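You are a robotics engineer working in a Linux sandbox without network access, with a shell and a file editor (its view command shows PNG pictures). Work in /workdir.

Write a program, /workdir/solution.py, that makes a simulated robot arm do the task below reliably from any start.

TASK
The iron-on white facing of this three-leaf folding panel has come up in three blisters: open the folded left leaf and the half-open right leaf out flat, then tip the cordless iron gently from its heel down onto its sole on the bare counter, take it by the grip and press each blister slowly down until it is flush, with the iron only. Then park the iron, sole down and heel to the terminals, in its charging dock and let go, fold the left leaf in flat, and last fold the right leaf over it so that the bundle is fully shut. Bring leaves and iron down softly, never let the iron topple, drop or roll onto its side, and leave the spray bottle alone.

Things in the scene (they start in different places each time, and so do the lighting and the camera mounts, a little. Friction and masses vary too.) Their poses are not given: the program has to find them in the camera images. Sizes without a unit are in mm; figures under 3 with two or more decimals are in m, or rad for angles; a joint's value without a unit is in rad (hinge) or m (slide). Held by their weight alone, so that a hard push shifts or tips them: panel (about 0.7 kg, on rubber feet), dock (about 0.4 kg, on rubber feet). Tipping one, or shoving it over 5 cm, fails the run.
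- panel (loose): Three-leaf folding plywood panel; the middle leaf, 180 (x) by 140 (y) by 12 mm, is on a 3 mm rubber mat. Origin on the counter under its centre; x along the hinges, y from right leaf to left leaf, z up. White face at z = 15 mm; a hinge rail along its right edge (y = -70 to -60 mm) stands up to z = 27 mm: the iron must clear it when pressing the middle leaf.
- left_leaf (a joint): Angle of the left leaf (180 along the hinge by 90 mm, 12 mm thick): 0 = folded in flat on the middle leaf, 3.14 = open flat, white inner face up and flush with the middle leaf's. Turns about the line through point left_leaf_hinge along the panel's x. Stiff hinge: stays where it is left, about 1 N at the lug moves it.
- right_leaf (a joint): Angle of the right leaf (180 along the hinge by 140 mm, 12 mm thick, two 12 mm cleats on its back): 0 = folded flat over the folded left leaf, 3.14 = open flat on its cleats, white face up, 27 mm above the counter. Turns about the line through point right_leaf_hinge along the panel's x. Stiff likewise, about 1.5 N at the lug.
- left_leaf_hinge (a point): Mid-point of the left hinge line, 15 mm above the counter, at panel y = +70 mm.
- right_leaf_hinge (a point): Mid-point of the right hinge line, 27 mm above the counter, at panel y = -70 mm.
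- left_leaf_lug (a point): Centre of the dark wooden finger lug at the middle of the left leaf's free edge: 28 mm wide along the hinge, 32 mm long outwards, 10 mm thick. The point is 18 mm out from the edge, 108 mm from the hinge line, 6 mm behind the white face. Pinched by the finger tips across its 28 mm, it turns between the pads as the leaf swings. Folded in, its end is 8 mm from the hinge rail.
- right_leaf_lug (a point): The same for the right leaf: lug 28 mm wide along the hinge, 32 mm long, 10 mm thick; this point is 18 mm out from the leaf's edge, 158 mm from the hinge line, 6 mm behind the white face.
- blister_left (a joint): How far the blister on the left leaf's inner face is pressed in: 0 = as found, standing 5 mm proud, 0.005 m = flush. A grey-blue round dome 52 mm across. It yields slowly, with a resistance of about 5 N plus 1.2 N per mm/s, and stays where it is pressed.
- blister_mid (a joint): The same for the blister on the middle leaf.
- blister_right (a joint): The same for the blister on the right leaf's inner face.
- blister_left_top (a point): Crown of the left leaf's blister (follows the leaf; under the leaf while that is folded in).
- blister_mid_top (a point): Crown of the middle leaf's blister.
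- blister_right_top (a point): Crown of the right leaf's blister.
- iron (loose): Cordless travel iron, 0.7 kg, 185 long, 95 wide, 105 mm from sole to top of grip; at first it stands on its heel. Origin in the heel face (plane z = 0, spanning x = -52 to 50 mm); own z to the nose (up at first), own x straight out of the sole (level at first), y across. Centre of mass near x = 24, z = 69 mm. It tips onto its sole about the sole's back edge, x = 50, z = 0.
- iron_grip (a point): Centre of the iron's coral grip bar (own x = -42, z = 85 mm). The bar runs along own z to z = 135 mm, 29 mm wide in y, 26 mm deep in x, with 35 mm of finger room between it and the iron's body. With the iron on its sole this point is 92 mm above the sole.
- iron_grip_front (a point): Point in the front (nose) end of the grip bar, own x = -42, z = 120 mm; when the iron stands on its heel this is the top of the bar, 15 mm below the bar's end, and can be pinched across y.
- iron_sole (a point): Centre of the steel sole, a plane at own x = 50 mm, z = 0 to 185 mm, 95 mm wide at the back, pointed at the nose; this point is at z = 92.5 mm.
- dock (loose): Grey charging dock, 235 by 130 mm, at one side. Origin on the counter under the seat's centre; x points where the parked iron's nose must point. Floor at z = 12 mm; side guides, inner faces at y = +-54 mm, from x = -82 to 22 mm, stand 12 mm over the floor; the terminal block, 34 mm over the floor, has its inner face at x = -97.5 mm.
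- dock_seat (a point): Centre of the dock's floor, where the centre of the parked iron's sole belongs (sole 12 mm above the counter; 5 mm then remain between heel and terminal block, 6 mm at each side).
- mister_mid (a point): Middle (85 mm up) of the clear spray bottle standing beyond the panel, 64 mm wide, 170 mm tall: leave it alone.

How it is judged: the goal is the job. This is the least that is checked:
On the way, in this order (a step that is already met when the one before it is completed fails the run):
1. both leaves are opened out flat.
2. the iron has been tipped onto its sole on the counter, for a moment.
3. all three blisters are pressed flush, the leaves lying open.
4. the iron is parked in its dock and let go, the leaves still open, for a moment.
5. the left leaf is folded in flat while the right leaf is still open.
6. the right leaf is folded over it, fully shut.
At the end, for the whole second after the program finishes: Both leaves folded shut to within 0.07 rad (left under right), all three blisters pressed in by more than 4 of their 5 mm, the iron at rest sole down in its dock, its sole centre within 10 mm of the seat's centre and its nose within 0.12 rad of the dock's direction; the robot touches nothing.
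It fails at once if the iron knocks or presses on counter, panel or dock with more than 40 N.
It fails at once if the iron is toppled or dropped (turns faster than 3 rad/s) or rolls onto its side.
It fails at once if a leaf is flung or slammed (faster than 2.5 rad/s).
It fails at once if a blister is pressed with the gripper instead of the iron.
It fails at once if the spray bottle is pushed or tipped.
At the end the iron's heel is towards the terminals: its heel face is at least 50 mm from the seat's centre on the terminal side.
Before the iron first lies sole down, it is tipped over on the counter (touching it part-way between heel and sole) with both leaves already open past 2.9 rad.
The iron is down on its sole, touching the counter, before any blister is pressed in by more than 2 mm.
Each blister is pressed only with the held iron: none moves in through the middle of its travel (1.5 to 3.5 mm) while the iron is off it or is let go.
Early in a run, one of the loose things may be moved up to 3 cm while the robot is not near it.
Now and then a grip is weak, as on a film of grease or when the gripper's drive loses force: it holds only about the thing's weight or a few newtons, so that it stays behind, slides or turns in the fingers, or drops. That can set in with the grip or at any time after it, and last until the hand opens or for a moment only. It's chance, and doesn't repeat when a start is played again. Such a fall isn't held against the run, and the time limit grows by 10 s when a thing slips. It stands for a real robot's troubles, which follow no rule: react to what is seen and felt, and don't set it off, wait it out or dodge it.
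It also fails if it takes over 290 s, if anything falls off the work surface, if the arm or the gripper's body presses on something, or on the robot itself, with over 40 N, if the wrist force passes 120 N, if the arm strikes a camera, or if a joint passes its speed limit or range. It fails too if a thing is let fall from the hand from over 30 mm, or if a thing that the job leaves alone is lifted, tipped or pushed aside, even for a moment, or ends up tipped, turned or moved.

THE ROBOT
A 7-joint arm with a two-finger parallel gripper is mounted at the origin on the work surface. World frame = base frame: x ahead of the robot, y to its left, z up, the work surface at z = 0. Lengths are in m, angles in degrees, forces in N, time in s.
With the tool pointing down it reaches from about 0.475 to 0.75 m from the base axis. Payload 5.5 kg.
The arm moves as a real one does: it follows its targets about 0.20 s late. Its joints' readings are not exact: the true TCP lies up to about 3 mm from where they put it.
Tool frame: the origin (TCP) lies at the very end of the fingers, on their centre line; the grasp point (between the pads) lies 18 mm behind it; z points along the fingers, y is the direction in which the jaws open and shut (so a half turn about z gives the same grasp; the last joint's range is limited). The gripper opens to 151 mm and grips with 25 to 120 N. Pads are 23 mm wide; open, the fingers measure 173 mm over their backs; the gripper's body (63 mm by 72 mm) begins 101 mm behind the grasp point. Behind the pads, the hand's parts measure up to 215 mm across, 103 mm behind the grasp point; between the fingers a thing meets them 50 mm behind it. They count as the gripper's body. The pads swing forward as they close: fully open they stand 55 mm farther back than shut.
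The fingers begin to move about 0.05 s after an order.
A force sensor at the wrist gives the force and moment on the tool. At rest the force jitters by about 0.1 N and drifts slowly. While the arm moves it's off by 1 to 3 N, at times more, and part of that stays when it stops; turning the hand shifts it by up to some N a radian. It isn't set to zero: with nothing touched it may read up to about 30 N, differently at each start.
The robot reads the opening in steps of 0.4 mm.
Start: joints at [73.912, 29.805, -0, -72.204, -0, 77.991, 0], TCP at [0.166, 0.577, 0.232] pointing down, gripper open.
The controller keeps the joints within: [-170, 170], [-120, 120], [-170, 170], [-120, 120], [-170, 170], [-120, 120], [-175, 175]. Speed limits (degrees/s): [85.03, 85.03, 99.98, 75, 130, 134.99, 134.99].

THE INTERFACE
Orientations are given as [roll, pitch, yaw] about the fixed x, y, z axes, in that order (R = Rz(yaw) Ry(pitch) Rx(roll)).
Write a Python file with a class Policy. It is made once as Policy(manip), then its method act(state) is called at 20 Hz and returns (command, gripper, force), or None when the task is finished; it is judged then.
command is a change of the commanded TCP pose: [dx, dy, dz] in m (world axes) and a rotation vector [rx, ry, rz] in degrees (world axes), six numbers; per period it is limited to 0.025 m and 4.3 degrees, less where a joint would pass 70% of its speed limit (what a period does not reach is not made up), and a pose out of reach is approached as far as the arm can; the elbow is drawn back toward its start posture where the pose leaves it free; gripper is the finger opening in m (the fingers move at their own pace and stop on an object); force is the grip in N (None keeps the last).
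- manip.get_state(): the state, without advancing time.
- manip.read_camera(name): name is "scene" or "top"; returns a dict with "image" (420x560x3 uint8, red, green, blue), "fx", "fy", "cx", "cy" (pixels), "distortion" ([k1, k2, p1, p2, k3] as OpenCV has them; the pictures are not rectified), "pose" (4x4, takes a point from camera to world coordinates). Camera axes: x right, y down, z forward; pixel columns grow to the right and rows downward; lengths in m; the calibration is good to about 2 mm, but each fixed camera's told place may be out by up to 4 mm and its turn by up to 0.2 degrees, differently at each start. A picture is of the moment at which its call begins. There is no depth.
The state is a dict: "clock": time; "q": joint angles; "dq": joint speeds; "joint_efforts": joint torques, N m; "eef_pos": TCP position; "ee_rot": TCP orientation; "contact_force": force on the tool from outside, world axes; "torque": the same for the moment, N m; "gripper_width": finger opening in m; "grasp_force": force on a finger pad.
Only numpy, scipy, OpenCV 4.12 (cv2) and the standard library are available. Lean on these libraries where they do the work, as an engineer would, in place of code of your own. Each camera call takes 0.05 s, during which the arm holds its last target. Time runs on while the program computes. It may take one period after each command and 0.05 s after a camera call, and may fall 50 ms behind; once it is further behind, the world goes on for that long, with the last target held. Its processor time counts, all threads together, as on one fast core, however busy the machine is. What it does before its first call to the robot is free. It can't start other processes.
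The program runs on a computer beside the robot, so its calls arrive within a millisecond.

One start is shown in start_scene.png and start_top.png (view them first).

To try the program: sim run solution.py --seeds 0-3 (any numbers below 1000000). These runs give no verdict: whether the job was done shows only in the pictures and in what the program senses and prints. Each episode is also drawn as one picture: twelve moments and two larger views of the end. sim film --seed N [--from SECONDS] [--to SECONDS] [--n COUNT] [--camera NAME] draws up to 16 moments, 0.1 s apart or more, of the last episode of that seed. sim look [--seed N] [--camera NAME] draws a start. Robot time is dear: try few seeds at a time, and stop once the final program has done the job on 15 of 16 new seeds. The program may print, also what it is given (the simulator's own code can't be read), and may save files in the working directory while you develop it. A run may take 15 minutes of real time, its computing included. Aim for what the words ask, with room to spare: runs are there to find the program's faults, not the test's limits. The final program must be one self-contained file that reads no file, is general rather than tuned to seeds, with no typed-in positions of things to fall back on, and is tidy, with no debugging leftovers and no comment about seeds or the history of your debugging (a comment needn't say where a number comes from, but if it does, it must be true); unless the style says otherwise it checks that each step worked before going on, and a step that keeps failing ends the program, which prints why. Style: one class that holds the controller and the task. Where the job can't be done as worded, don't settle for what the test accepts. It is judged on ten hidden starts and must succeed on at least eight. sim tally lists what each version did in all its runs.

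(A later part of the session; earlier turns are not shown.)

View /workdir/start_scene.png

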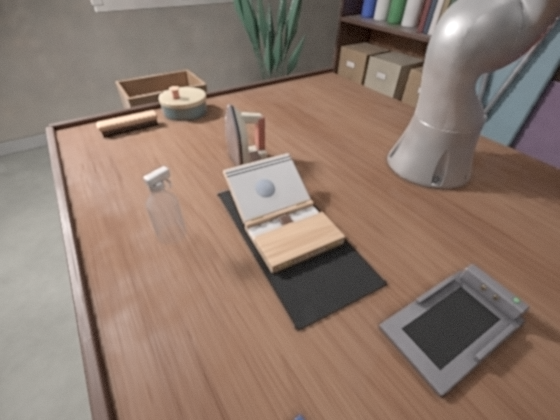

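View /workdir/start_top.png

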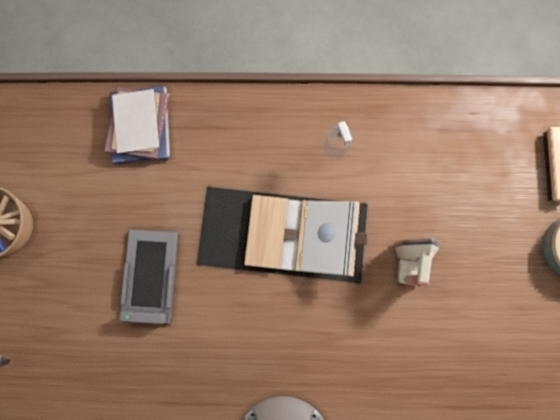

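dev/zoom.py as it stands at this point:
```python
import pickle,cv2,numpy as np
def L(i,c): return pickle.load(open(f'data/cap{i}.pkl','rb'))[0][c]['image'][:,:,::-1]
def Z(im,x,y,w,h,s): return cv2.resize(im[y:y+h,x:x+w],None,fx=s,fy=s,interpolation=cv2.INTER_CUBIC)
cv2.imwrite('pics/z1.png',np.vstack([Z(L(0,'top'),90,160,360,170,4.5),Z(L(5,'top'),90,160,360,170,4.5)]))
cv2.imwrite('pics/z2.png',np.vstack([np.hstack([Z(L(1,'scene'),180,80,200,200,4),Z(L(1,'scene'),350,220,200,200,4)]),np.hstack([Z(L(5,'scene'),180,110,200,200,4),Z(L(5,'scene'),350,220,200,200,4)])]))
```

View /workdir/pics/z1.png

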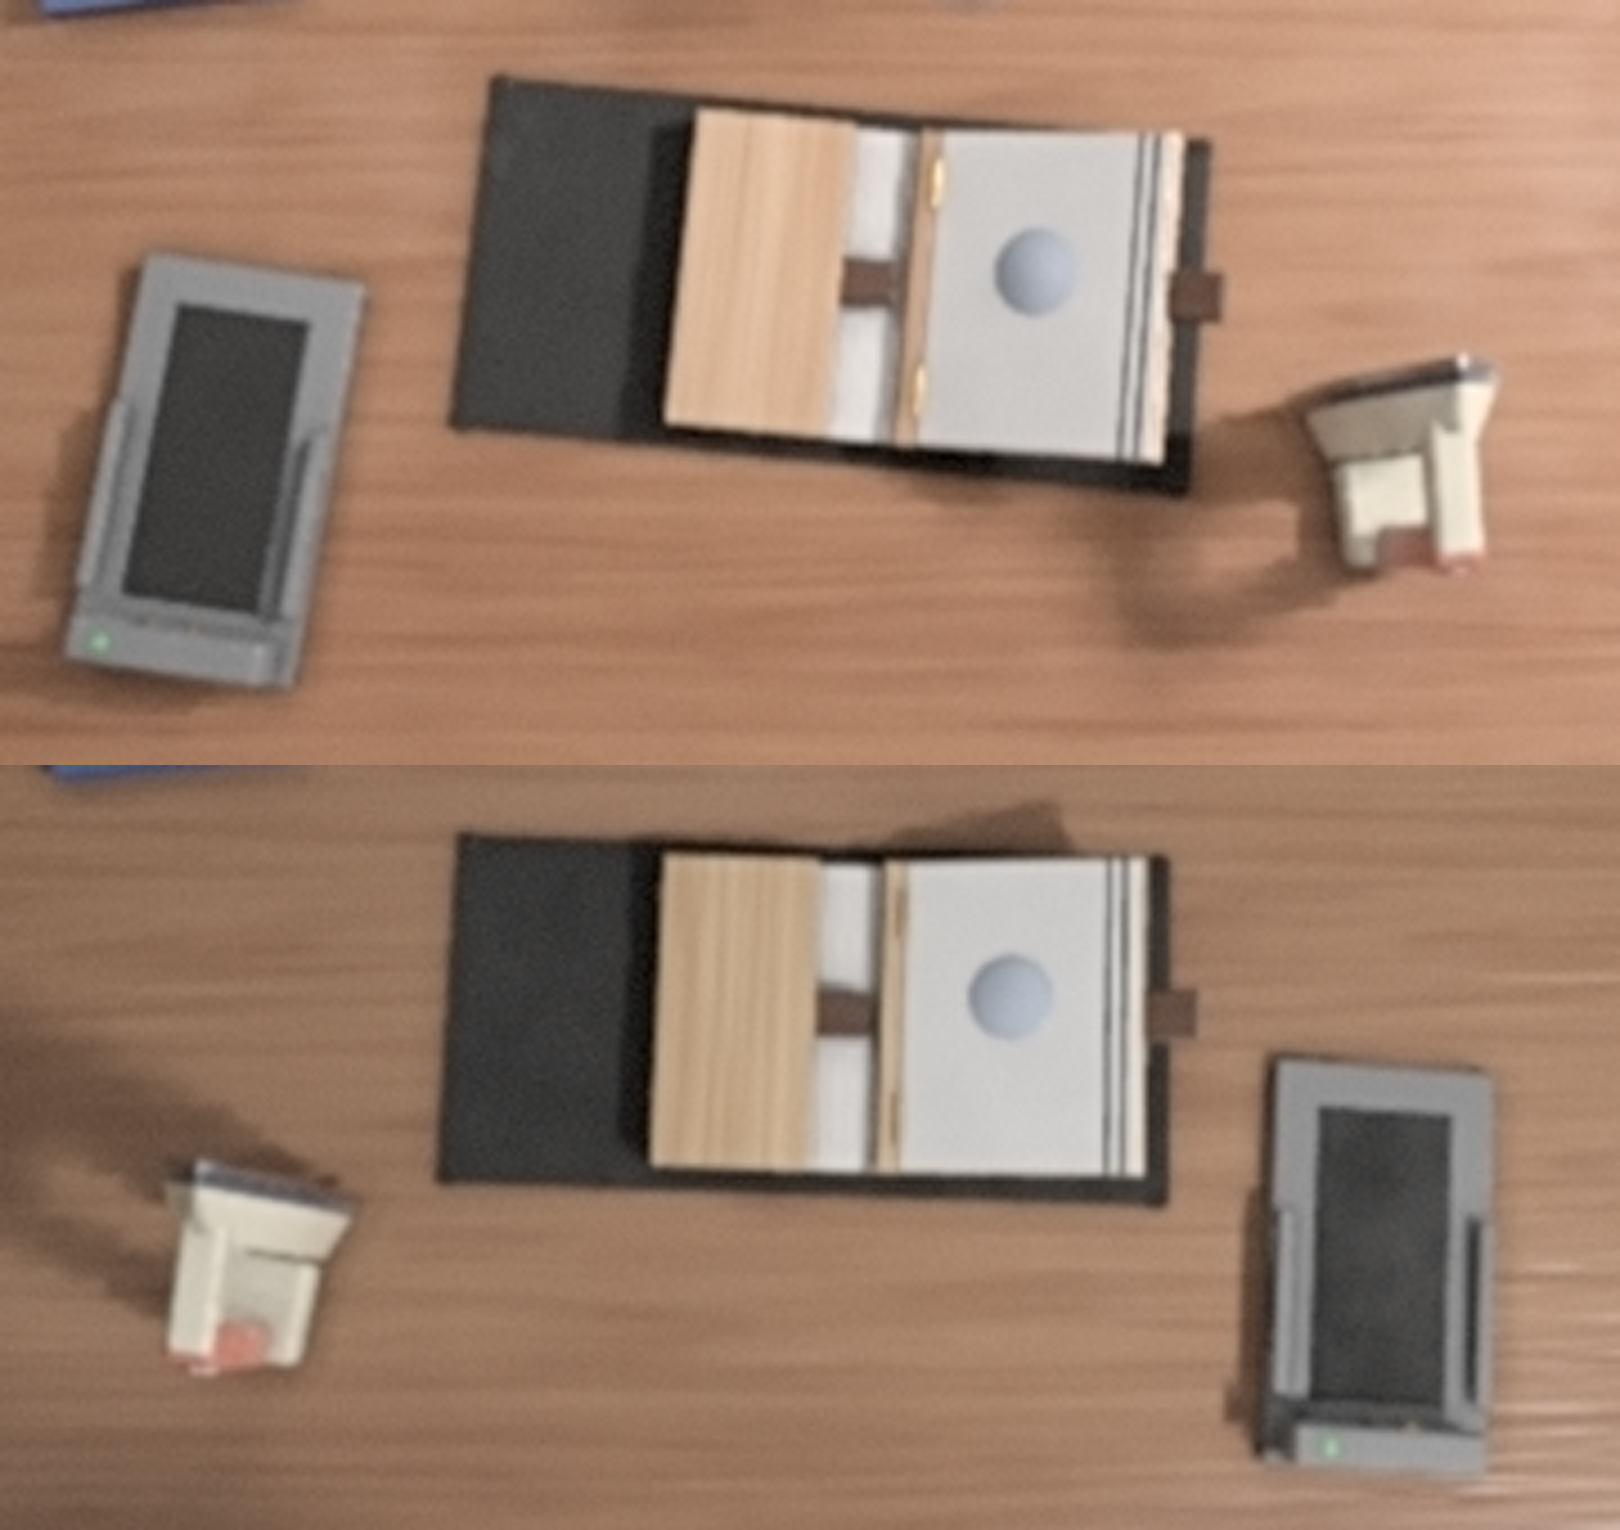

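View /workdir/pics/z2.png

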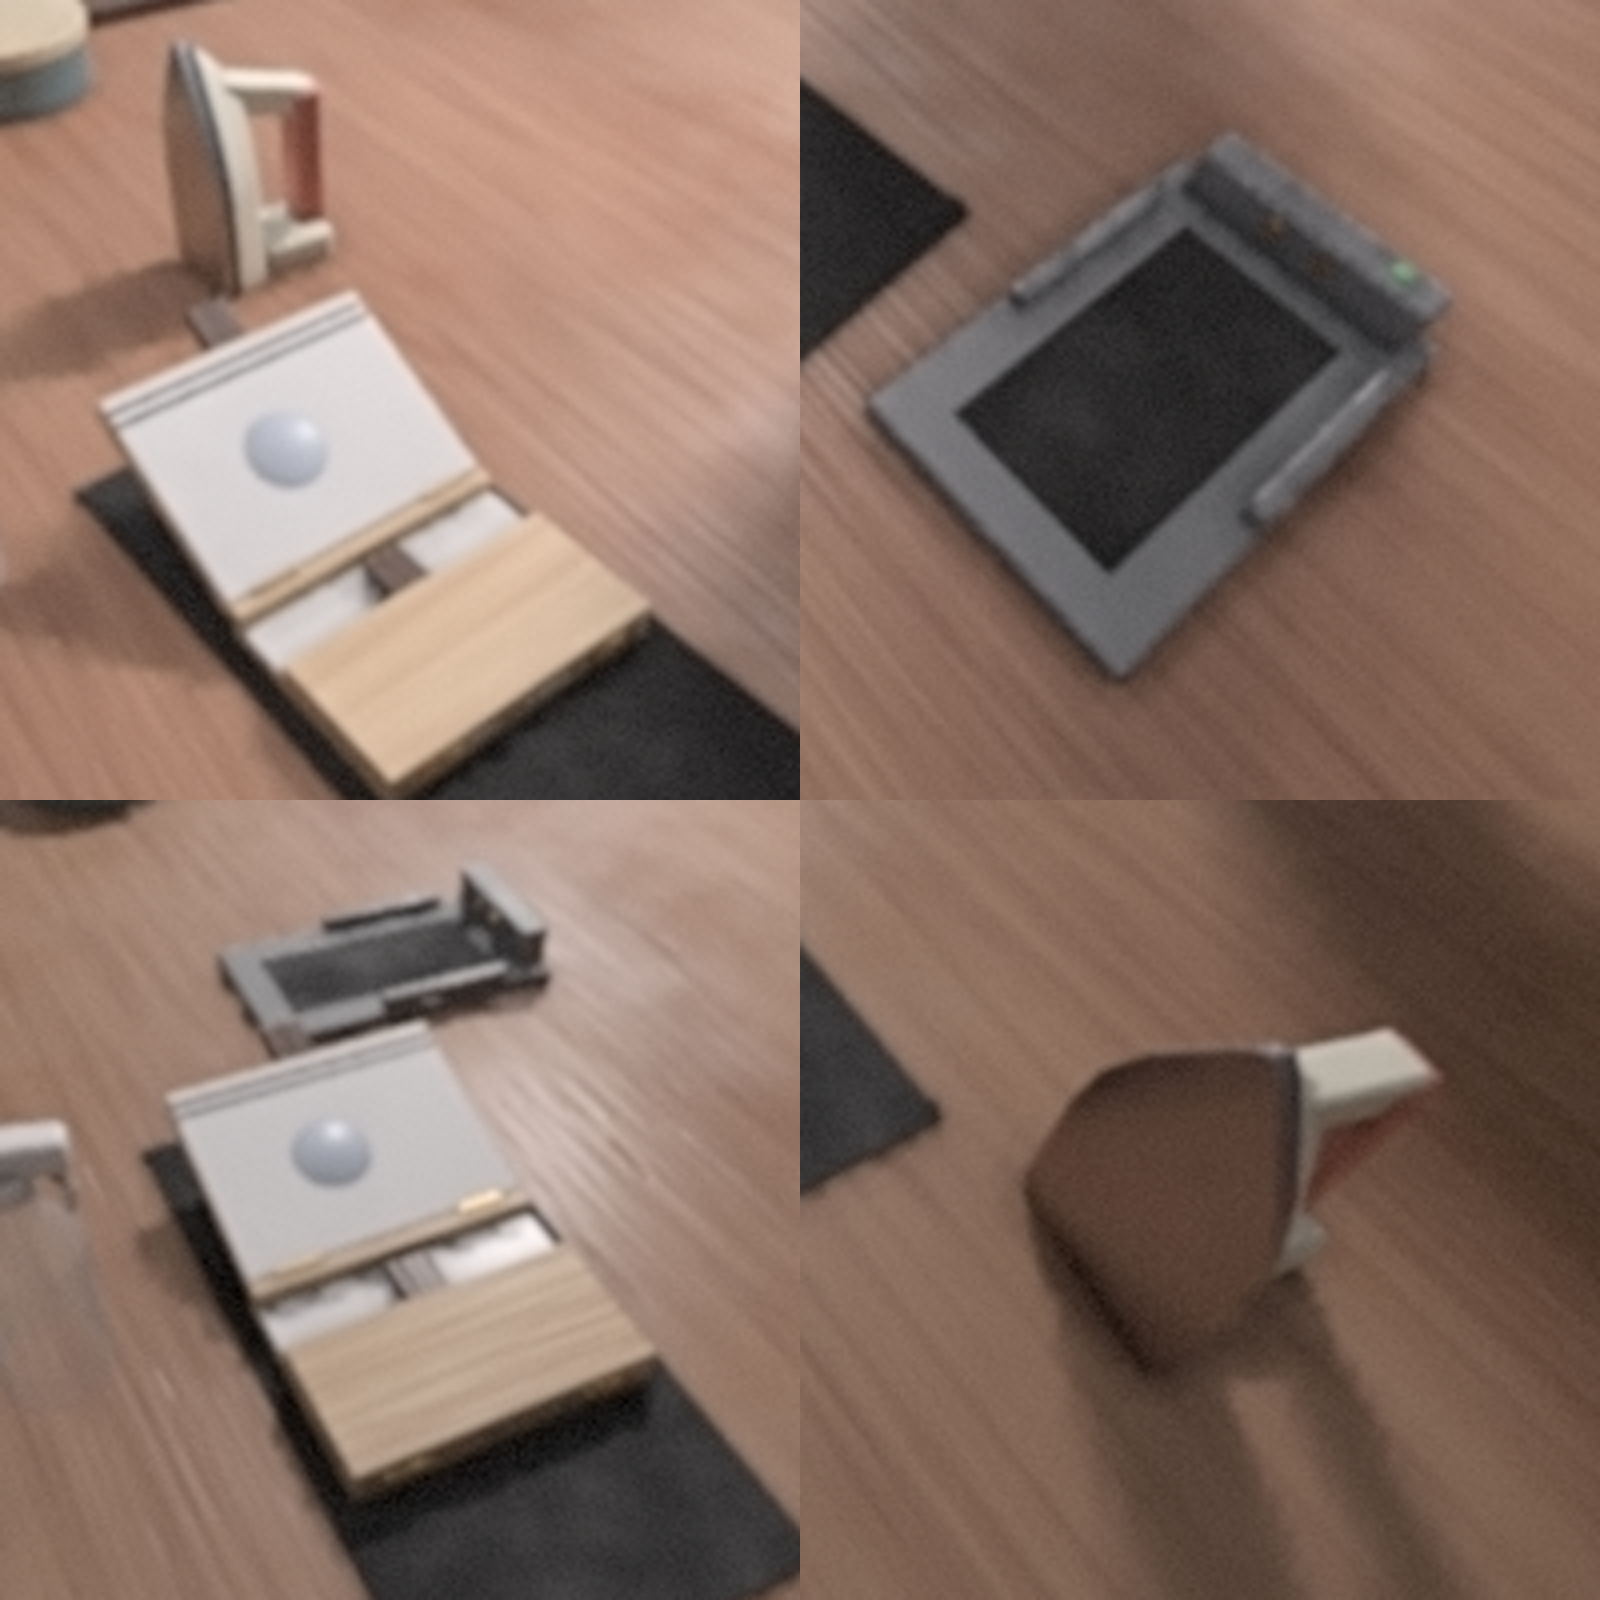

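```bash
cd /workdir; cat > dev/u.py <<'E'
import pickle,cv2,numpy as np
from scipy.spatial.transform import Rotation as Rot
def load(i): return pickle.load(open(f'/workdir/data/cap{i}.pkl','rb'))[0]
def proj(c,P):
    P=np.asarray(P,float); T=np.linalg.inv(c['pose']); p=P@T[:3,:3].T+T[:3,3]
    x=p[...,:2]/p[...,2:]; r2=(x**2).sum(-1,keepdims=True)
    return x*(1+c['distortion'][0]*r2)*[c['fx'],c['fy']]+[c['cx'],c['cy']]
def back(c,uv,z):
    K=np.array([[c['fx'],0,c['cx']],[0,c['fy'],c['cy']],[0,0,1]])
    x=cv2.undistortPoints(np.array(uv,float).reshape(-1,1,2),K,c['distortion']).reshape(-1,2)
    d=np.c_[x,np.ones(len(x))]@c['pose'][:3,:3].T; o=c['pose'][:3,3]
    return o+d*((z-o[2])/d[:,2:])
def rect(c,o,eu,ev,ur,vr,s=2,grid=20):
    u=np.arange(ur[0],ur[1],1/s); v=np.arange(vr[0],vr[1],1/s)
    P=np.array(o)+(u[None,:,None]*np.array(eu)+v[:,None,None]*np.array(ev))/1000
    m=proj(c,P).astype(np.float32)
    im=cv2.remap(c['image'][:,:,::-1].copy(),m[...,0],m[...,1],cv2.INTER_CUBIC)
    if grid:
      for a in range(int(np.ceil(ur[0]/grid))*grid,ur[1],grid):
        for b in range(int(np.ceil(vr[0]/grid))*grid,vr[1],grid):
            cv2.circle(im,(int((a-ur[0])*s),int((b-vr[0])*s)),1,(0,255,0),-1)
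        cv2.putText(im,str(a),(int((a-ur[0])*s)-8,10),0,.3,(255,255,0))
      for b in range(int(np.ceil(vr[0]/grid))*grid,vr[1],grid): cv2.putText(im,str(b),(0,int((b-vr[0])*s)+3),0,.3,(255,255,0))
    return im
E
cat > dev/m1.py <<'E'
import sys; sys.path.insert(0,'dev')
from u import *
d=load(5)
def px(x,y): return (90+(x+.5)/4.5-.5,160+(y-765+.5)/4.5-.5)
print('mat',back(d['top'],[px(461,833),px(1168,857),px(1167,1205),px(440,1182)],.003))
print('left',back(d['top'],[px(665,853),px(820,856),px(806,1169),px(650,1165)],.027))
print('pad',back(d['top'],[px(1320,1107),px(1451,1113),px(1443,1405),px(1310,1400)],.012))
print('dock',back(d['top'],[px(1278,1060),px(1497,1069)],.012))
print('block',back(d['top'],[px(1297,1422),px(1487,1432),px(1485,1473),px(1296,1462)],.046))
print('iron nose',back(d['top'],[px(203,1163)],.185),back(d['scene'],[(350+(1275-800)/4,220+(1047-800)/4)],.185))
print('sole corners',back(d['scene'],[(350+(1030-800)/4,220+(1205-800)/4),(350+(1155-800)/4,220+(1375-800)/4)],0))
print('post',back(d['top'],[px(185,1232),px(225,1236),px(212,1357),px(168,1350)],.14))
E
python3 dev/m1.py
```

```text
mat [[ 0.67904466  0.22314599  0.003     ]
 [ 0.65964518 -0.20057408  0.003     ]
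 [ 0.45151321 -0.19186529  0.003     ]
 [ 0.47069455  0.23256221  0.003     ]]
left [[0.65997525 0.0995196  0.027     ]
 [0.6571521  0.00865879 0.027     ]
 [0.47383671 0.01909099 0.027     ]
 [0.477303   0.10839836 0.027     ]]
pad [[ 0.50690938 -0.28267429  0.012     ]
 [ 0.50226262 -0.3601353   0.012     ]
 [ 0.33378481 -0.34575555  0.012     ]
 [ 0.33811549 -0.26870592  0.012     ]]
dock [[ 0.53498065 -0.25916502  0.012     ]
 [ 0.52788261 -0.38915357  0.012     ]]
block [[ 0.32757729 -0.25281848  0.046     ]
 [ 0.31994889 -0.35965158  0.046     ]
 [ 0.29751722 -0.35722391  0.046     ]
 [ 0.30572097 -0.25127091  0.046     ]]
iron nose [[0.46937817 0.31940484 0.185     ]] [[0.46856734 0.32023908 0.185     ]]
sole corners [[0.46515995 0.28739646 0.        ]
 [0.47468219 0.3667626  0.        ]]
post [[0.4372912  0.34046097 0.14      ]
 [0.43500373 0.31968484 0.14      ]
 [0.37337266 0.32464451 0.14      ]
 [0.37715554 0.34735647 0.14      ]]
```

```bash
cd /workdir; cat > dev/m2.py <<'E'
import sys; sys.path.insert(0,'dev')
from u import *
d=load(5)
a=np.radians(-9); ex=np.array([np.cos(a),np.sin(a),0]); ey=np.array([-ex[1],ex[0],0]); ez=np.array([0,0,1.])
o=np.array([.469,.320,0])-.05*ex
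ims=[rect(d['scene'],o+.05*ex,ey,-ez,(-80,80),(-210,20),3)]
for z in (.185,.14,.03): ims.append(rect(d['top'],o+z*ez,-ey,-ex,(-80,80),(-110,120),3))
d=load(1)
n=back(d['top'],[(435,239)],.185)[0]; print(n)
a=np.radians(7); ex=np.array([np.cos(a),np.sin(a),0]); ey=np.array([-ex[1],ex[0],0])
o=n*[1,1,0]-.05*ex
im2=[rect(d['scene'],o+y*ey,-ex,-ez,(-80,80),(-210,20),3) for y in (0,.0145,.04)]+[rect(d['top'],o+.14*ez,-ey,-ex,(-80,80),(-110,120),3)]
cv2.imwrite('pics/z1.png',np.vstack([np.hstack(ims),np.hstack(im2)]))
E
python3 dev/m2.py
```

View /workdir/pics/z1.png

```text
[ 0.48416893 -0.35249793  0.185     ]
```

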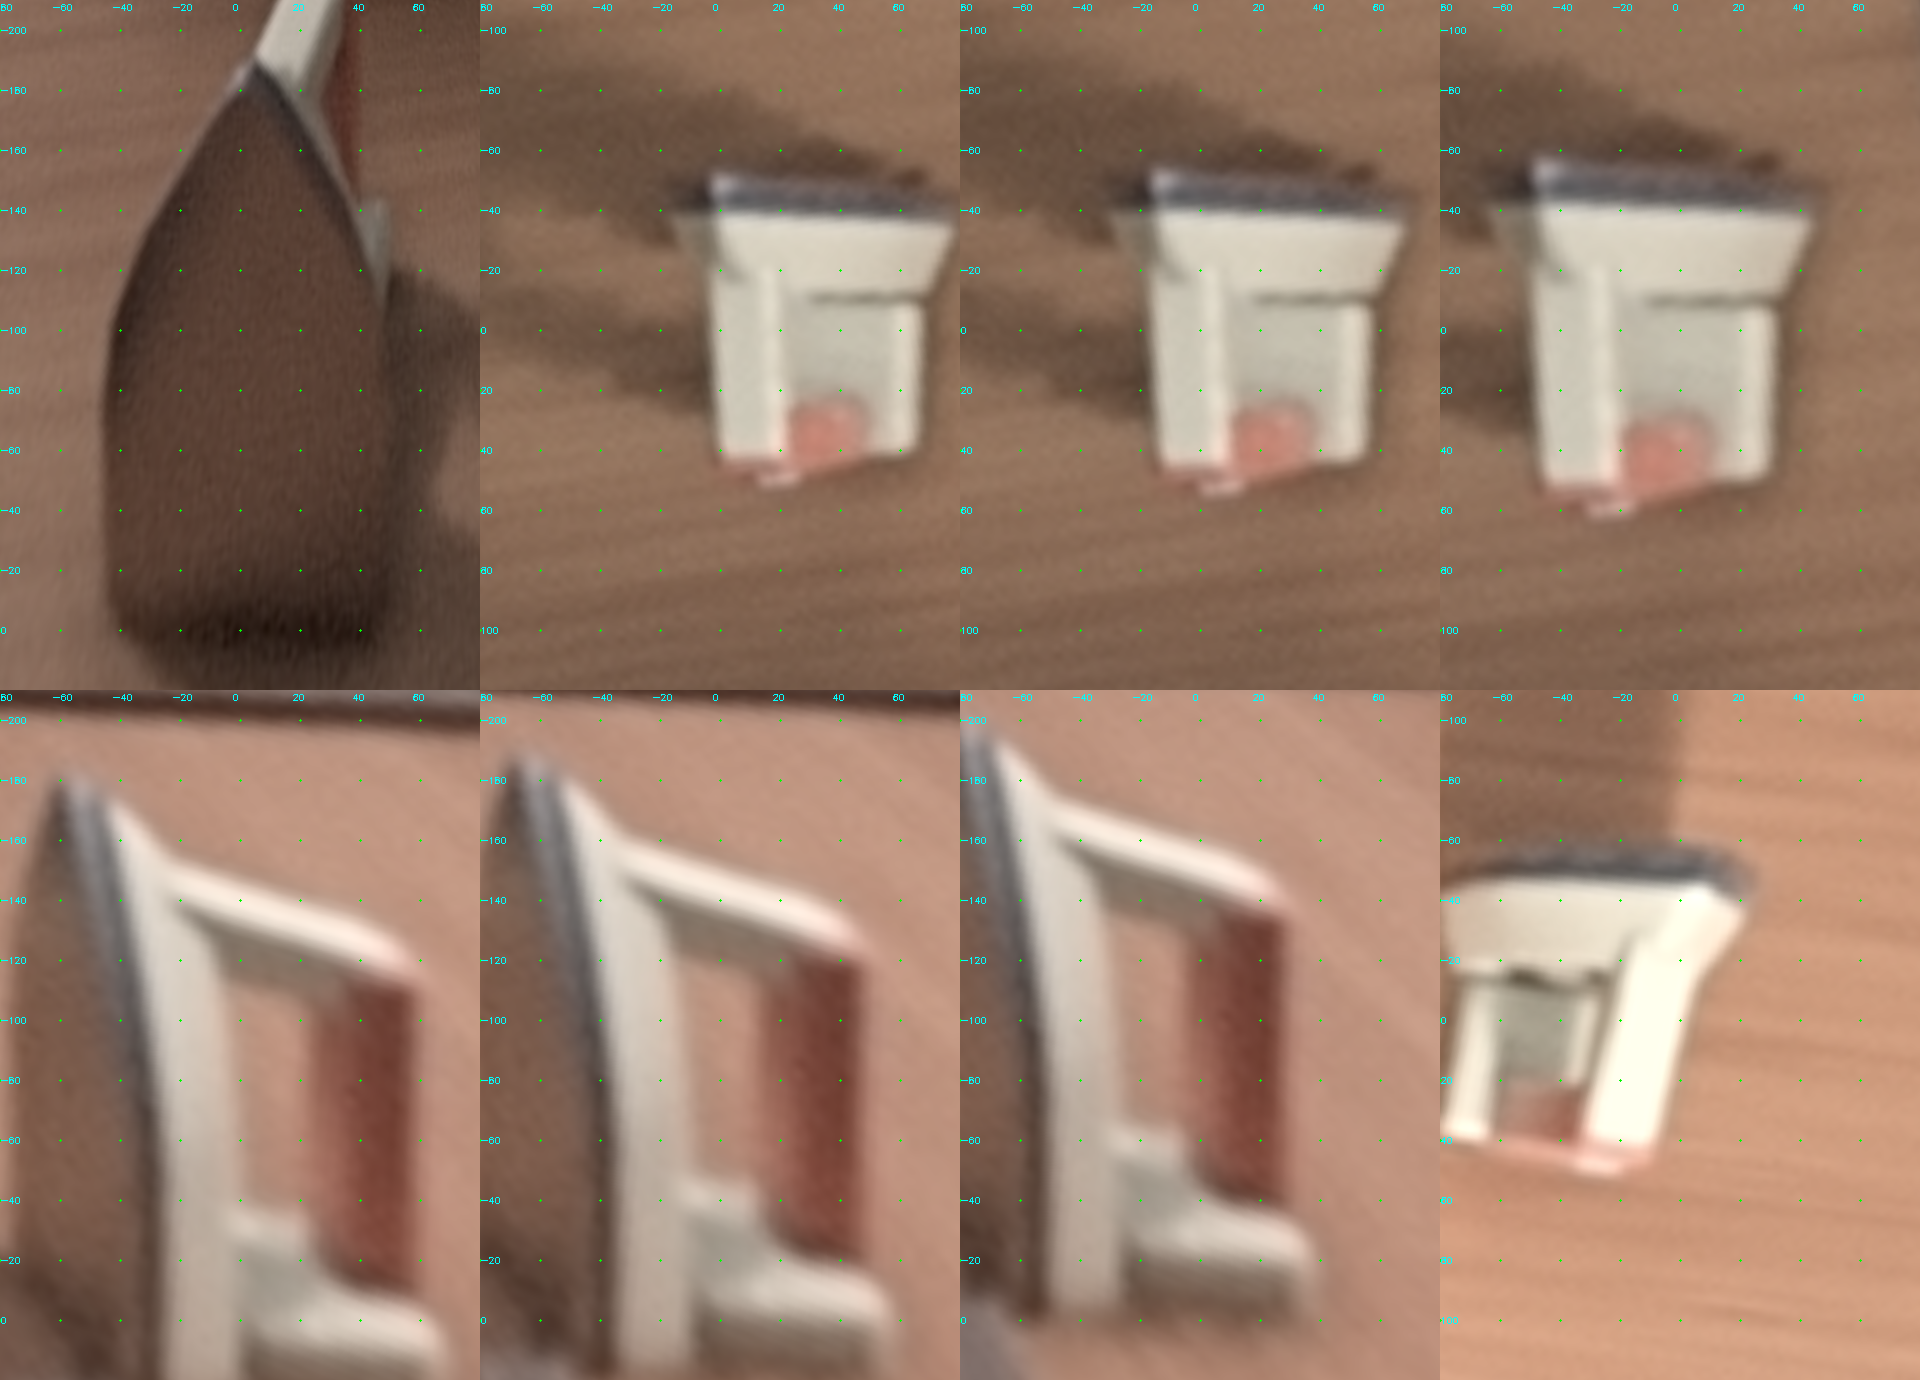

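```bash
cd /workdir; cat > dev/vis.py <<'E'
import cv2
import numpy as np
from scipy.ndimage import map_coordinates
from scipy.optimize import least_squares
from scipy.spatial import ConvexHull
from scipy.spatial.transform import Rotation

MM = 1e-3
CAMERAS = ("top", "scene")
WRIST_TO_TCP = 0.409

COLOURS = dict(counter=(165, 122, 98), black=(55, 53, 52), white=(205, 203, 203), ply=(210, 172, 135),
               lug=(105, 75, 65), grey=(125, 123, 125), cream=(205, 200, 182), coral=(165, 92, 80),
               skirt=(85, 85, 98), steel=(100, 76, 64))
D = dict(mx=104.5, my0=-244, my1=180, px0=-84, px1=84, py=38.5, dx0=-122, dx1=113, dy=65, by=53, bx=-120,
         sk=38, bt=10, bw=.75, bl=.84, hw=36, hz=22, hx=-52, pw=11, pz0=148, pz1=137, px=-48, bz=0, b0=.97, bl0=.98,gw=14.5)

def transform(position=(0, 0, 0), axes="z", angles=0.0):
    pose = np.eye(4)
    pose[:3, :3] = Rotation.from_euler(axes, angles).as_matrix()
    pose[:3, 3] = position
    return pose

def apply(pose, points):
    return np.asarray(points) @ pose[:3, :3].T + pose[:3, 3]

def box(x0, x1, y0, y1, z0, z1):
    return [[(x0, y0, z), (x1, y0, z), (x1, y1, z), (x0, y1, z)] for z in (z0, z1)]

def shapes():
    d = type('D', (), D)
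    half = [(43, 0), (46.5, 12), (47.5, 70), (43.5, 100), (32, 135), (15, 166), (2, 185)]
    outline = half + [(-y, z) for y, z in half[::-1]]
    def sole(x, width=1.0, length=1.0):
        return [(x, y * width, z * length) for y, z in outline]
    bar = [(13, 7), (6, d.gw), (-6, d.gw), (-13, 7), (-13, -7), (-6, -d.gw), (6, -d.gw), (13, -7)]
    return [
        ("panel", "black", box(-d.mx, d.mx, d.my0, d.my1, 0, 3)),
        ("panel", "ply", box(-90, 90, -70, 70, 3, 14.5)),
        ("panel", "white", box(-90, 90, -60, 70, 14.5, 15)),
        ("panel", "ply", box(-90, 90, -70, -60, 15, 27)),
        ("left", "ply", box(-90, 90, -90, 0, 0.5, 12)),
        ("left", "white", box(-90, 90, -90, 0, 0, 0.5)),
        ("left", "lug", box(-14, 14, -122, -90, 1, 11)),
        ("right", "ply", box(-90, 90, 0, 140, 0.5, 12)),
        ("right", "white", box(-90, 90, 0, 140, 0, 0.5)),
        ("right", "lug", box(-14, 14, 140, 172, 1, 11)),
        ("dock", "grey", box(d.dx0, d.dx1, -d.dy, d.dy, 2, 12)),
        ("dock", "black", box(d.px0, d.px1, -d.py, d.py, 12, 12.3)),
        ("dock", "grey", box(d.bx, -97.5, -d.by, d.by, 12, 46)),
        ("dock", "grey", box(-82, 22, 54, 64, 12, 24)),
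        ("dock", "grey", box(-82, 22, -64, -54, 12, 24)),
        ("iron", "steel", [sole(50), sole(47)]),
        ("iron", "skirt", [sole(47), sole(d.sk)]),
        ("iron", "cream", [sole(d.sk, d.b0, d.bl0), sole(d.bt, d.bw, d.bl)]),
        ("iron", "cream", box(d.hx, d.bt, -d.hw, d.hw, 0, d.hz)),
        ("iron", "cream", [[(x, -d.pw, z - 18), (x, d.pw, z - 18), (x, d.pw, z), (x, -d.pw, z)]
                           for x, z in ((d.bt + 5, d.pz0), (d.px, d.pz1))]),
        ("iron", "coral", [[(x - 42, y, z) for x, y in bar] for z in (d.hz, 130)]),
    ]

LINKS = dict(panel=("panel", "left", "right"), dock=("dock",), iron=("iron",))

class Vis:
    def __init__(self):
        self.build()
        self.pose = {}
        self.fix = {n: np.zeros(6) for n in CAMERAS}
        self.arm = np.zeros((1, 4))

    def build(self, counts=None):
        self.solids, marks = [], {}
        k = 0; self.counts = []
        for link, colour, loops in shapes():
            a, b = np.array(loops) * MM
            planes = np.unique(ConvexHull(np.vstack([a, b])).equations.round(7), axis=0)
            self.solids.append((link, COLOURS[colour], planes))
            for p, q in zip(np.vstack([a, b, a]), np.vstack([np.roll(a, 1, 0), np.roll(b, 1, 0), b])):
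                length = np.linalg.norm(q - p)
                n = int(length / (5 * MM if link == "iron" else 9 * MM)) if counts is None else counts[k]
                k += 1; self.counts.append(n)
                marks.setdefault(link, []).extend(
                    np.r_[p + (q - p) * (i + 0.5) / n, (q - p) / length] for i in range(n))
        self.marks = {link: np.array(m) for link, m in marks.items()}

    @staticmethod
    def frames(thing, p):
        base = transform((p[0], p[1], 0), "z", p[2])
        if thing == "panel":
            return dict(panel=base, left=base @ transform((0, 0.070, 0.015), "x", -p[3]),
                        right=base @ transform((0, -0.070, 0.027), "x", p[4]))
        if thing == "iron":
            return dict(iron=base @ transform((0, 0, p[4]), "y", p[3]) @ transform((-0.050, 0, 0)))
        return dict(dock=base)

    def set_images(self, cams):
        self.cams = {}
        for name, c in cams.items():
            self.cams[name] = dict(c, K=np.array([[c["fx"], 0, c["cx"]], [0, c["fy"], c["cy"]], [0, 0, 1]]),
                                   smooth=cv2.GaussianBlur(c["image"].astype(np.float32), (0, 0), 0.6))

    def camera_pose(self, name, fix=None):
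        fix = self.fix[name] if fix is None else fix
        pose = self.cams[name]["pose"].copy()
        pose[:3, :3] = cv2.Rodrigues(fix[3:])[0] @ pose[:3, :3]
        pose[:3, 3] += fix[:3]
        return pose

    def project(self, name, points, fix=None):
        cam, pose = self.cams[name], self.camera_pose(name, fix)
        p = (points - pose[:3, 3]) @ pose[:3, :3]
        x, y = p[..., 0] / p[..., 2], p[..., 1] / p[..., 2]
        k1, k2, p1, p2, k3 = cam["distortion"]
        r2 = x * x + y * y
        gain = 1 + r2 * (k1 + r2 * (k2 + r2 * k3))
        return np.stack([cam["cx"] + cam["fx"] * (x * gain + 2 * p1 * x * y + p2 * (r2 + 2 * x * x)),
                         cam["cy"] + cam["fy"] * (y * gain + 2 * p2 * x * y + p1 * (r2 + 2 * y * y))], -1)

    def unproject(self, name, pixels, height):
        cam, pose = self.cams[name], self.camera_pose(name)
        xy = cv2.undistortPoints(np.reshape(pixels, (-1, 1, 2)).astype(float), cam["K"], cam["distortion"])[:, 0]
        rays = np.c_[xy, np.ones(len(xy))] @ pose[:3, :3].T
        return pose[:3, 3] + rays * (height - pose[2, 3]) / rays[:, 2:]

    def sample(self, name, pixels):
        m = pixels.astype(np.float32)
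        return cv2.remap(self.cams[name]["smooth"], m[..., 0], m[..., 1], cv2.INTER_LINEAR,
                         borderMode=cv2.BORDER_REPLICATE)

    def cast(self, eye, targets):
        """Colour of the first solid on each ray, and its distance as a share of the target's."""
        frames = {k: v for thing, p in self.pose.items() for k, v in self.frames(thing, p).items()}
        nearest = np.full(len(targets), np.inf)
        colours = np.tile(np.float64(COLOURS["counter"]), (len(targets), 1))
        for link, colour, planes in self.solids:
            if link in frames:
                planes = planes @ np.linalg.inv(frames[link])
                slope = planes[:, :3] @ (targets - eye).T + 1e-12
                t = -(planes @ np.r_[eye, 1])[:, None] / slope
                enter, leave = np.where(slope < 0, t, 0).max(0), np.where(slope > 0, t, np.inf).min(0)
                hit = (enter < leave) & (enter < nearest)
                nearest[hit], colours[hit] = enter[hit], colour
        return colours, nearest

    def behind_arm(self, eye, points):
        rays = points - eye
        rays /= np.linalg.norm(rays, axis=1, keepdims=True)
        centres = self.arm[:, :3] - eye
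        along = rays @ centres.T
        near = along < np.linalg.norm(points - eye, axis=1)[:, None] + self.arm[:, 3]
        return (near & ((centres ** 2).sum(1) - along ** 2 < self.arm[:, 3] ** 2)).any(1)

    def edges(self, thing, name):
        """Visible points of the thing's colour edges: link, index, image normal, colour filter."""
        eye = self.camera_pose(name)[:3, 3]
        frames = self.frames(thing, self.pose[thing])
        link = np.concatenate([np.full(len(self.marks[k]), i) for i, k in enumerate(frames)])
        local = np.vstack([self.marks[k][:, :3] for k in frames])
        world = np.vstack([apply(f, self.marks[k][:, :3]) for k, f in frames.items()])
        tangent = np.vstack([self.marks[k][:, 3:] @ f[:3, :3].T for k, f in frames.items()])
        side = np.cross(tangent, world - eye)
        facing = np.linalg.norm(side, axis=1) / np.linalg.norm(world - eye, axis=1)
        side *= 0.15 * MM / np.linalg.norm(side, axis=1, keepdims=True)
        colours, depth = self.cast(eye, np.vstack([world + side, world - side]))
        contrast = np.subtract(*np.split(colours, 2))
        pixels = self.project(name, world)
        keep = (contrast.any(1) & (np.minimum(*np.split(depth, 2)) > 0.998) & (facing > 0.25)
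                & ~self.behind_arm(eye, world) & (pixels > 3).all(1) & (pixels < (556, 416)).all(1))
        # Shade and glare change brightness, so hue counts for more.
        mean = np.add(*np.split(colours, 2))[keep]
        mean /= np.linalg.norm(mean, axis=1, keepdims=True)
        contrast = contrast[keep] - 0.7 * mean * (contrast[keep] * mean).sum(1, keepdims=True)
        along = self.project(name, world[keep] + tangent[keep] * MM) - pixels[keep]
        normal = along[:, ::-1] * (1, -1) / np.linalg.norm(along, axis=1, keepdims=True)
        normal *= np.sign(((self.project(name, (world + side)[keep]) - pixels[keep]) * normal).sum(1))[:, None]
        return dict(thing=thing, camera=name, link=link[keep], local=local[keep], normal=normal, keep=keep,
                    filter=contrast / np.linalg.norm(contrast, axis=1, keepdims=True))

    def place(self, e, p):
        frames = np.array(list(self.frames(e["thing"], p).values()))[e["link"]]
        return np.einsum("nij,nj->ni", frames[:, :3, :3], e["local"]) + frames[:, :3, 3]

    def response(self, e, pixels, reach=1.0):
        """Colour step across each edge point, for pixels of shape (tries, points, 2)."""
        step = (self.sample(e["camera"], pixels + reach * e["normal"])
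                - self.sample(e["camera"], pixels - reach * e["normal"]))
        return (step * e["filter"]).sum(-1)

    def match(self, e, reach):
        pixels = self.project(e["camera"], self.place(e, self.pose[e["thing"]]))
        offsets = np.arange(-reach, reach + 0.01, 0.25)
        r = self.response(e, pixels + offsets[:, None, None] * e["normal"], 0.75)
        best = np.argmax(r * (1 - 0.4 * (offsets[:, None] / reach) ** 2) *
                         (r >= np.roll(r, 1, 0)) * (r >= np.roll(r, -1, 0)), 0)
        peak = r[best, np.arange(len(best))]
        top = np.maximum(r - 0.7 * peak, 0) * (abs(offsets[:, None] - offsets[best]) <= 1.5)
        e["offset"] = (top * offsets[:, None]).sum(0) / (top.sum(0) + 1e-9)
        e["seen"] = pixels + e["offset"][:, None] * e["normal"]
        e["weight"] = np.clip((peak - 3) / 15, 0, 1) * (abs(offsets[best]) < reach)
        return e

    def refine(self, things, free, cameras=False, reaches=(3.5, 2.5, 2)):
        def unpack(x):
            pose, i = {}, 0
            for t in things:
                pose[t] = self.pose[t].copy()
                pose[t][free[t]] = x[i:i + len(free[t])]
                i += len(free[t])
            return pose, dict(zip(CAMERAS, x[i:].reshape(2, 6))) if cameras else self.fix

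        def residuals(x):
            pose, fix = unpack(x)
            r = np.concatenate([e["weight"] * ((self.project(e["camera"], self.place(e, pose[e["thing"]]),
                                                             fix[e["camera"]]) - e["seen"]) * e["normal"]).sum(1)
                                for e in edges])
            r = np.sign(r) * np.sqrt(np.log1p((r / 0.4) ** 2))
            return np.r_[r, 3 * x[-12:] / np.tile([0.002] * 3 + [0.0017] * 3, 2)] if cameras else r

        for reach in reaches:
            edges = [self.match(self.edges(t, c), reach) for t in things for c in CAMERAS]
            x = np.concatenate([self.pose[t][free[t]] for t in things] + [self.fix[c] for c in CAMERAS if cameras])
            pose, self.fix = unpack(least_squares(residuals, x, x_scale="jac", max_nfev=6).x)
            self.pose.update(pose)
        self.last = edges
        good = np.concatenate([(e["weight"] > 0.3) & (abs(e["offset"]) < 0.9) for e in edges])
        return good.mean(), len(good)

    def search(self, thing, span, turn):
        """Best planar pose on a grid about the present one."""
        grid = np.arange(-span, span + 1e-6, 0.005)
        shifts = np.stack(np.meshgrid(grid, grid, [0]), -1).reshape(-1, 1, 3)
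        start, best = self.pose[thing].copy(), (-np.inf, None)
        edges = [self.edges(thing, c) for c in CAMERAS]
        edges = [{k: v[::1 + len(v) // 100] if isinstance(v, np.ndarray) else v for k, v in e.items()} for e in edges]
        for yaw in np.linspace(-turn, turn, 2 * int(turn / (0.03 if thing == "panel" else 0.07)) + 1):
            p = start.copy()
            p[2] += yaw
            score = sum(np.tanh(self.response(e, self.project(e["camera"], self.place(e, p) + shifts), 1.5) / 25).sum(1)
                        for e in edges if len(e["link"]))
            if score.max() > best[0]:
                p[:2] += shifts[score.argmax(), 0, :2]
                best = score.max(), p
        self.pose[thing] = best[1]
        return best[0] / sum(len(e["link"]) for e in edges)

    def scan(self, thing, index, values):
        scores = []
        for v in values:
            self.pose[thing][index] = v
            edges = [self.edges(thing, c) for c in CAMERAS]
            scores.append(sum((np.tanh(self.response(e, self.project(e["camera"], self.place(e, self.pose[thing]))[None], 2) / 25) - 0.3).sum()
                              for e in edges if len(e["link"])))
        self.pose[thing][index] = values[int(np.argmax(scores))]

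    def blobs(self, mask, height):
        out = []
        for contour in cv2.findContours(mask.astype(np.uint8), cv2.RETR_EXTERNAL, cv2.CHAIN_APPROX_NONE)[0]:
            if len(contour) > 30:
                points = self.unproject("top", contour, height)[:, :2]
                centre, size, angle = cv2.minAreaRect(np.float32(points))
                if 0.35 < np.hypot(*centre) < 0.8:
                    angle = np.radians(angle + 90 * (size[1] > size[0]))
                    out.append((np.array(centre), np.array(sorted(size)), angle))
        return out

    def survey(self):
        rgb = self.cams["top"]["smooth"]
        counter = np.median(rgb[100:].reshape(-1, 3), 0)
        r, g, b = np.moveaxis(rgb, -1, 0)
        dark = (g < 0.72 * counter[1]) & (b > 0.8 * r)
        cream = (g > 0.95 * counter[1]) & (g > 0.92 * r) & (b < 0.95 * g)
        darks = self.blobs(dark, 0.008)
        self.dbg = dark, cream
        centre, size, angle = min(darks, key=lambda b: abs(b[1] - (0.209, 0.424)).sum())
        yaw = angle % np.pi - np.pi / 2
        self.pose["panel"] = np.r_[centre + 0.032 * np.array([-np.sin(yaw), np.cos(yaw)]), yaw, 0, 2.4]
        self.scan("panel", 4, np.arange(1.6, 3.2, 0.08))
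        q = [self.refine(["panel"], dict(panel=[0, 1, 2, 4]))]
        centre, size, angle = min(darks, key=lambda b: abs(b[1] - (0.077, 0.168)).sum())
        self.pose["dock"] = np.r_[centre, (angle + np.pi / 2) % np.pi - np.pi / 2]
        self.search("dock", 0.03, 0.15)
        q.append(self.refine(["dock"], dict(dock=[0, 1, 2])))
        found = []
        for centre, size, _ in self.blobs(cream, 0.08):
            if 0.04 < size[0] and size[1] < 0.15:
                self.pose["iron"] = np.r_[centre + (0.055, 0), 0, 0, 0]
                found.append((self.search("iron", 0.03, 0.5), self.pose["iron"]))
        self.pose["iron"] = max(found, key=lambda f: f[0])[1]
        self.search("iron", 0.01, 0.15)
        q.append(self.refine(["iron"], dict(iron=[0, 1, 2])))
        q.append(self.refine(["panel", "dock", "iron"], dict(panel=[0, 1, 2, 4], dock=[0, 1, 2], iron=[0, 1, 2]), True, (2.5, 2)))
        return q, [round(f[0], 2) for f in found]
E
cat > dev/t1.py <<'E'
import sys,time; sys.path.insert(0,'dev')
from u import *
import vis
np.set_printoptions(precision=4,suppress=True,linewidth=200)
def overlay(v,thing,cam,s=6,size=None):
    e=v.match(v.edges(thing,cam),2); px=v.project(cam,v.place(e,v.pose[thing]))
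    c=(px.min(0)+px.max(0))/2; h=np.array(size)/2/s
    o=c-h
    im=cv2.warpAffine(v.cams[cam]['image'][:,:,::-1].copy(),np.array([[s,0,-o[0]*s],[0,s,-o[1]*s]]),size,flags=cv2.INTER_CUBIC)
    for p,q,w in zip(px,e['seen'],e['weight']):
        a=tuple(((p-o)*s).round().astype(int)); b=tuple(((q-o)*s).round().astype(int))
        if w>.3: cv2.line(im,a,b,(0,0,255),1)
        cv2.circle(im,a,1,(0,255,0) if w>.3 else (255,0,0),-1)
    return im
if __name__=='__main__':
  V=[]
  for i in range(12):
    v=vis.Vis(); v.set_images(load(i)); t=time.process_time(); q=v.survey(); 
    print(i,round(time.process_time()-t,2),np.array(q[0])[:,0].round(2),q[1],*v.pose.values()); print('     ',*[f*1000 for f in v.fix.values()]); V.append(v)
  pickle.dump([(v.pose,v.fix) for v in V],open('data/fits.pkl','wb'))
  cv2.imwrite('pics/z1.png',np.vstack([np.hstack([overlay(V[i],'iron',c,8 if c=='top' else 5,(480,540)) for i in ii for c in vis.CAMERAS]) for ii in ((0,1),(5,6),(10,11))]))
  cv2.imwrite('pics/z2.png',np.vstack([np.hstack([overlay(V[i],'panel','top',4,(750,700)),overlay(V[i],'panel','scene',3.8,(700,700)),overlay(V[i],'dock','top',6,(450,700))]) for i in (0,5)]))
E
OMP_NUM_THREADS=1 OPENBLAS_NUM_THREADS=1 python3 dev/t1.py
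```

```text
0 0.46 [0.02 0.39 0.31 0.29] [np.float64(0.41)] [0.5326 0.1531 1.4515 0.     1.645 ] [ 0.457   0.3512 -0.1503] [ 0.4855 -0.3156  0.0884  0.      0.    ]
      [ 0.2751 -0.8129 -0.8228 -1.0432 -0.1307  0.1612] [-0.275   0.813  -1.2484  0.3363 -0.315  -0.479 ]
1 0.48 [0.04 0.31 0.44 0.24] [np.float64(0.6), np.float64(0.13)] [0.3746 0.3386 1.5517 0.     1.6138] [0.5069 0.1984 0.0891] [ 0.4885 -0.353   0.0696  0.      0.    ]
      [-0.388  -0.7244  0.0221 -0.6936  0.4094  0.1791] [ 0.3881  0.7244  0.7766 -0.7018  0.0458 -0.2982]
2 0.44 [0.02 0.85 0.31 0.34] [np.float64(0.49)] [0.5146 0.1588 1.5126 0.     1.6307] [ 0.4459  0.3458 -0.1049] [ 0.4803 -0.3381 -0.195   0.      0.    ]
      [-1.4959  0.3583 -0.8119  0.1571  1.3793 -0.2928] [ 1.4961 -0.3582  0.5015 -0.709  -0.0543  0.8091]
3 0.46 [0.06 0.7  0.5  0.33] [np.float64(0.57)] [ 0.5551  0.1436 -1.5638  0.      1.79  ] [0.4244 0.3318 0.0057] [ 0.4983 -0.3592 -0.1345  0.      0.    ]
      [ 0.0597  0.7022 -0.4342  0.5277 -0.0509 -0.1581] [-0.0596 -0.7022 -0.3918 -0.2445  0.1614  0.3536]
4 0.43 [0.03 0.81 0.44 0.34] [np.float64(0.49)] [0.5616 0.1592 1.5403 0.     1.5705] [ 0.4429  0.33   -0.0051] [ 0.5007 -0.3409 -0.1273  0.      0.    ]
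      [ 0.5139  0.2476  0.6985  0.1619 -0.2172  1.1263] [-0.5138 -0.2475 -1.968  -0.0036 -0.4767 -1.2022]
5 0.43 [0.02 0.1  0.34 0.12] [np.float64(0.27)] [0.5317 0.1721 1.5271 0.     1.7066] [ 0.4967 -0.1035 -1.1617] [ 0.4717  0.325  -0.1298  0.      0.    ]
      [ 0.1228  0.029   0.0919  0.0279 -0.1334 -0.0162] [-0.1227 -0.0289 -0.2801  0.0209  0.0963 -0.0072]
6 0.39 [0.01 0.8  0.3  0.29] [np.float64(0.3)] [0.517  0.1542 1.4986 0.     1.5349] [ 0.4478 -0.3518  0.1069] [ 0.5104  0.3369 -0.052   0.      0.    ]
      [ 0.6497  0.1975 -0.1117  0.2715 -0.5951 -0.0589] [-0.6496 -0.1975  0.4053 -0.3425  0.286  -0.071 ]
7 0.4 [0.06 0.68 0.42 0.31] [np.float64(0.56)] [0.5229 0.1744 1.5075 0.     1.6089] [ 0.4306  0.3488 -0.0633] [ 0.4991 -0.3315  0.1267  0.      0.    ]
      [ 0.0913  0.5657 -0.6294  0.3219 -0.0542 -1.1059] [-0.0912 -0.5656 -0.1574 -0.1243 -0.0866  1.2523]
8 0.42 [0.01 0.77 0.25 0.23] [np.float64(0.32)] [ 0.5524  0.1799 -1.5142  0.      1.5948] [ 0.4249 -0.3369 -0.0767] [ 0.5075  0.3297 -0.0188  0.      0.    ]
      [ 0.7329  0.1245  0.3032  0.2106 -0.5137 -0.519 ] [-0.7327 -0.1245  0.8081  0.0794  0.5074  0.3582]
9 0.46 [0.06 0.62 0.4  0.27] [np.float64(0.47)] [ 0.6024  0.1425 -1.5247  0.      1.6023] [ 0.4236 -0.3356 -0.1344] [0.5023 0.3637 0.1995 0.     0.    ]
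      [-0.7347 -0.0914  0.134   0.0349  0.6568 -0.8883] [ 0.7348  0.0915  0.7499  0.1794 -0.2863  1.0699]
10 0.46 [0.04 0.75 0.47 0.34] [np.float64(0.47)] [0.547  0.1501 1.4691 0.     1.6945] [ 0.442   0.3224 -0.0509] [ 0.4857 -0.3101  0.1407  0.      0.    ]
      [ 0.2804  0.9745  0.4465  0.7199  0.0397 -0.0098] [-0.2802 -0.9745 -0.7966 -0.0801 -0.0628  0.2031]
11 0.44 [0.03 0.76 0.36 0.29] [np.float64(0.39)] [0.4971 0.1568 1.4625 0.     1.6211] [ 0.4554 -0.3317  0.0036] [ 0.4726  0.3433 -0.1486  0.      0.    ]
      [ 0.7411 -0.4972 -0.1998 -0.315  -0.6416 -0.1262] [-0.741   0.4974  0.7431 -0.4664  0.3804 -0.241 ]
```

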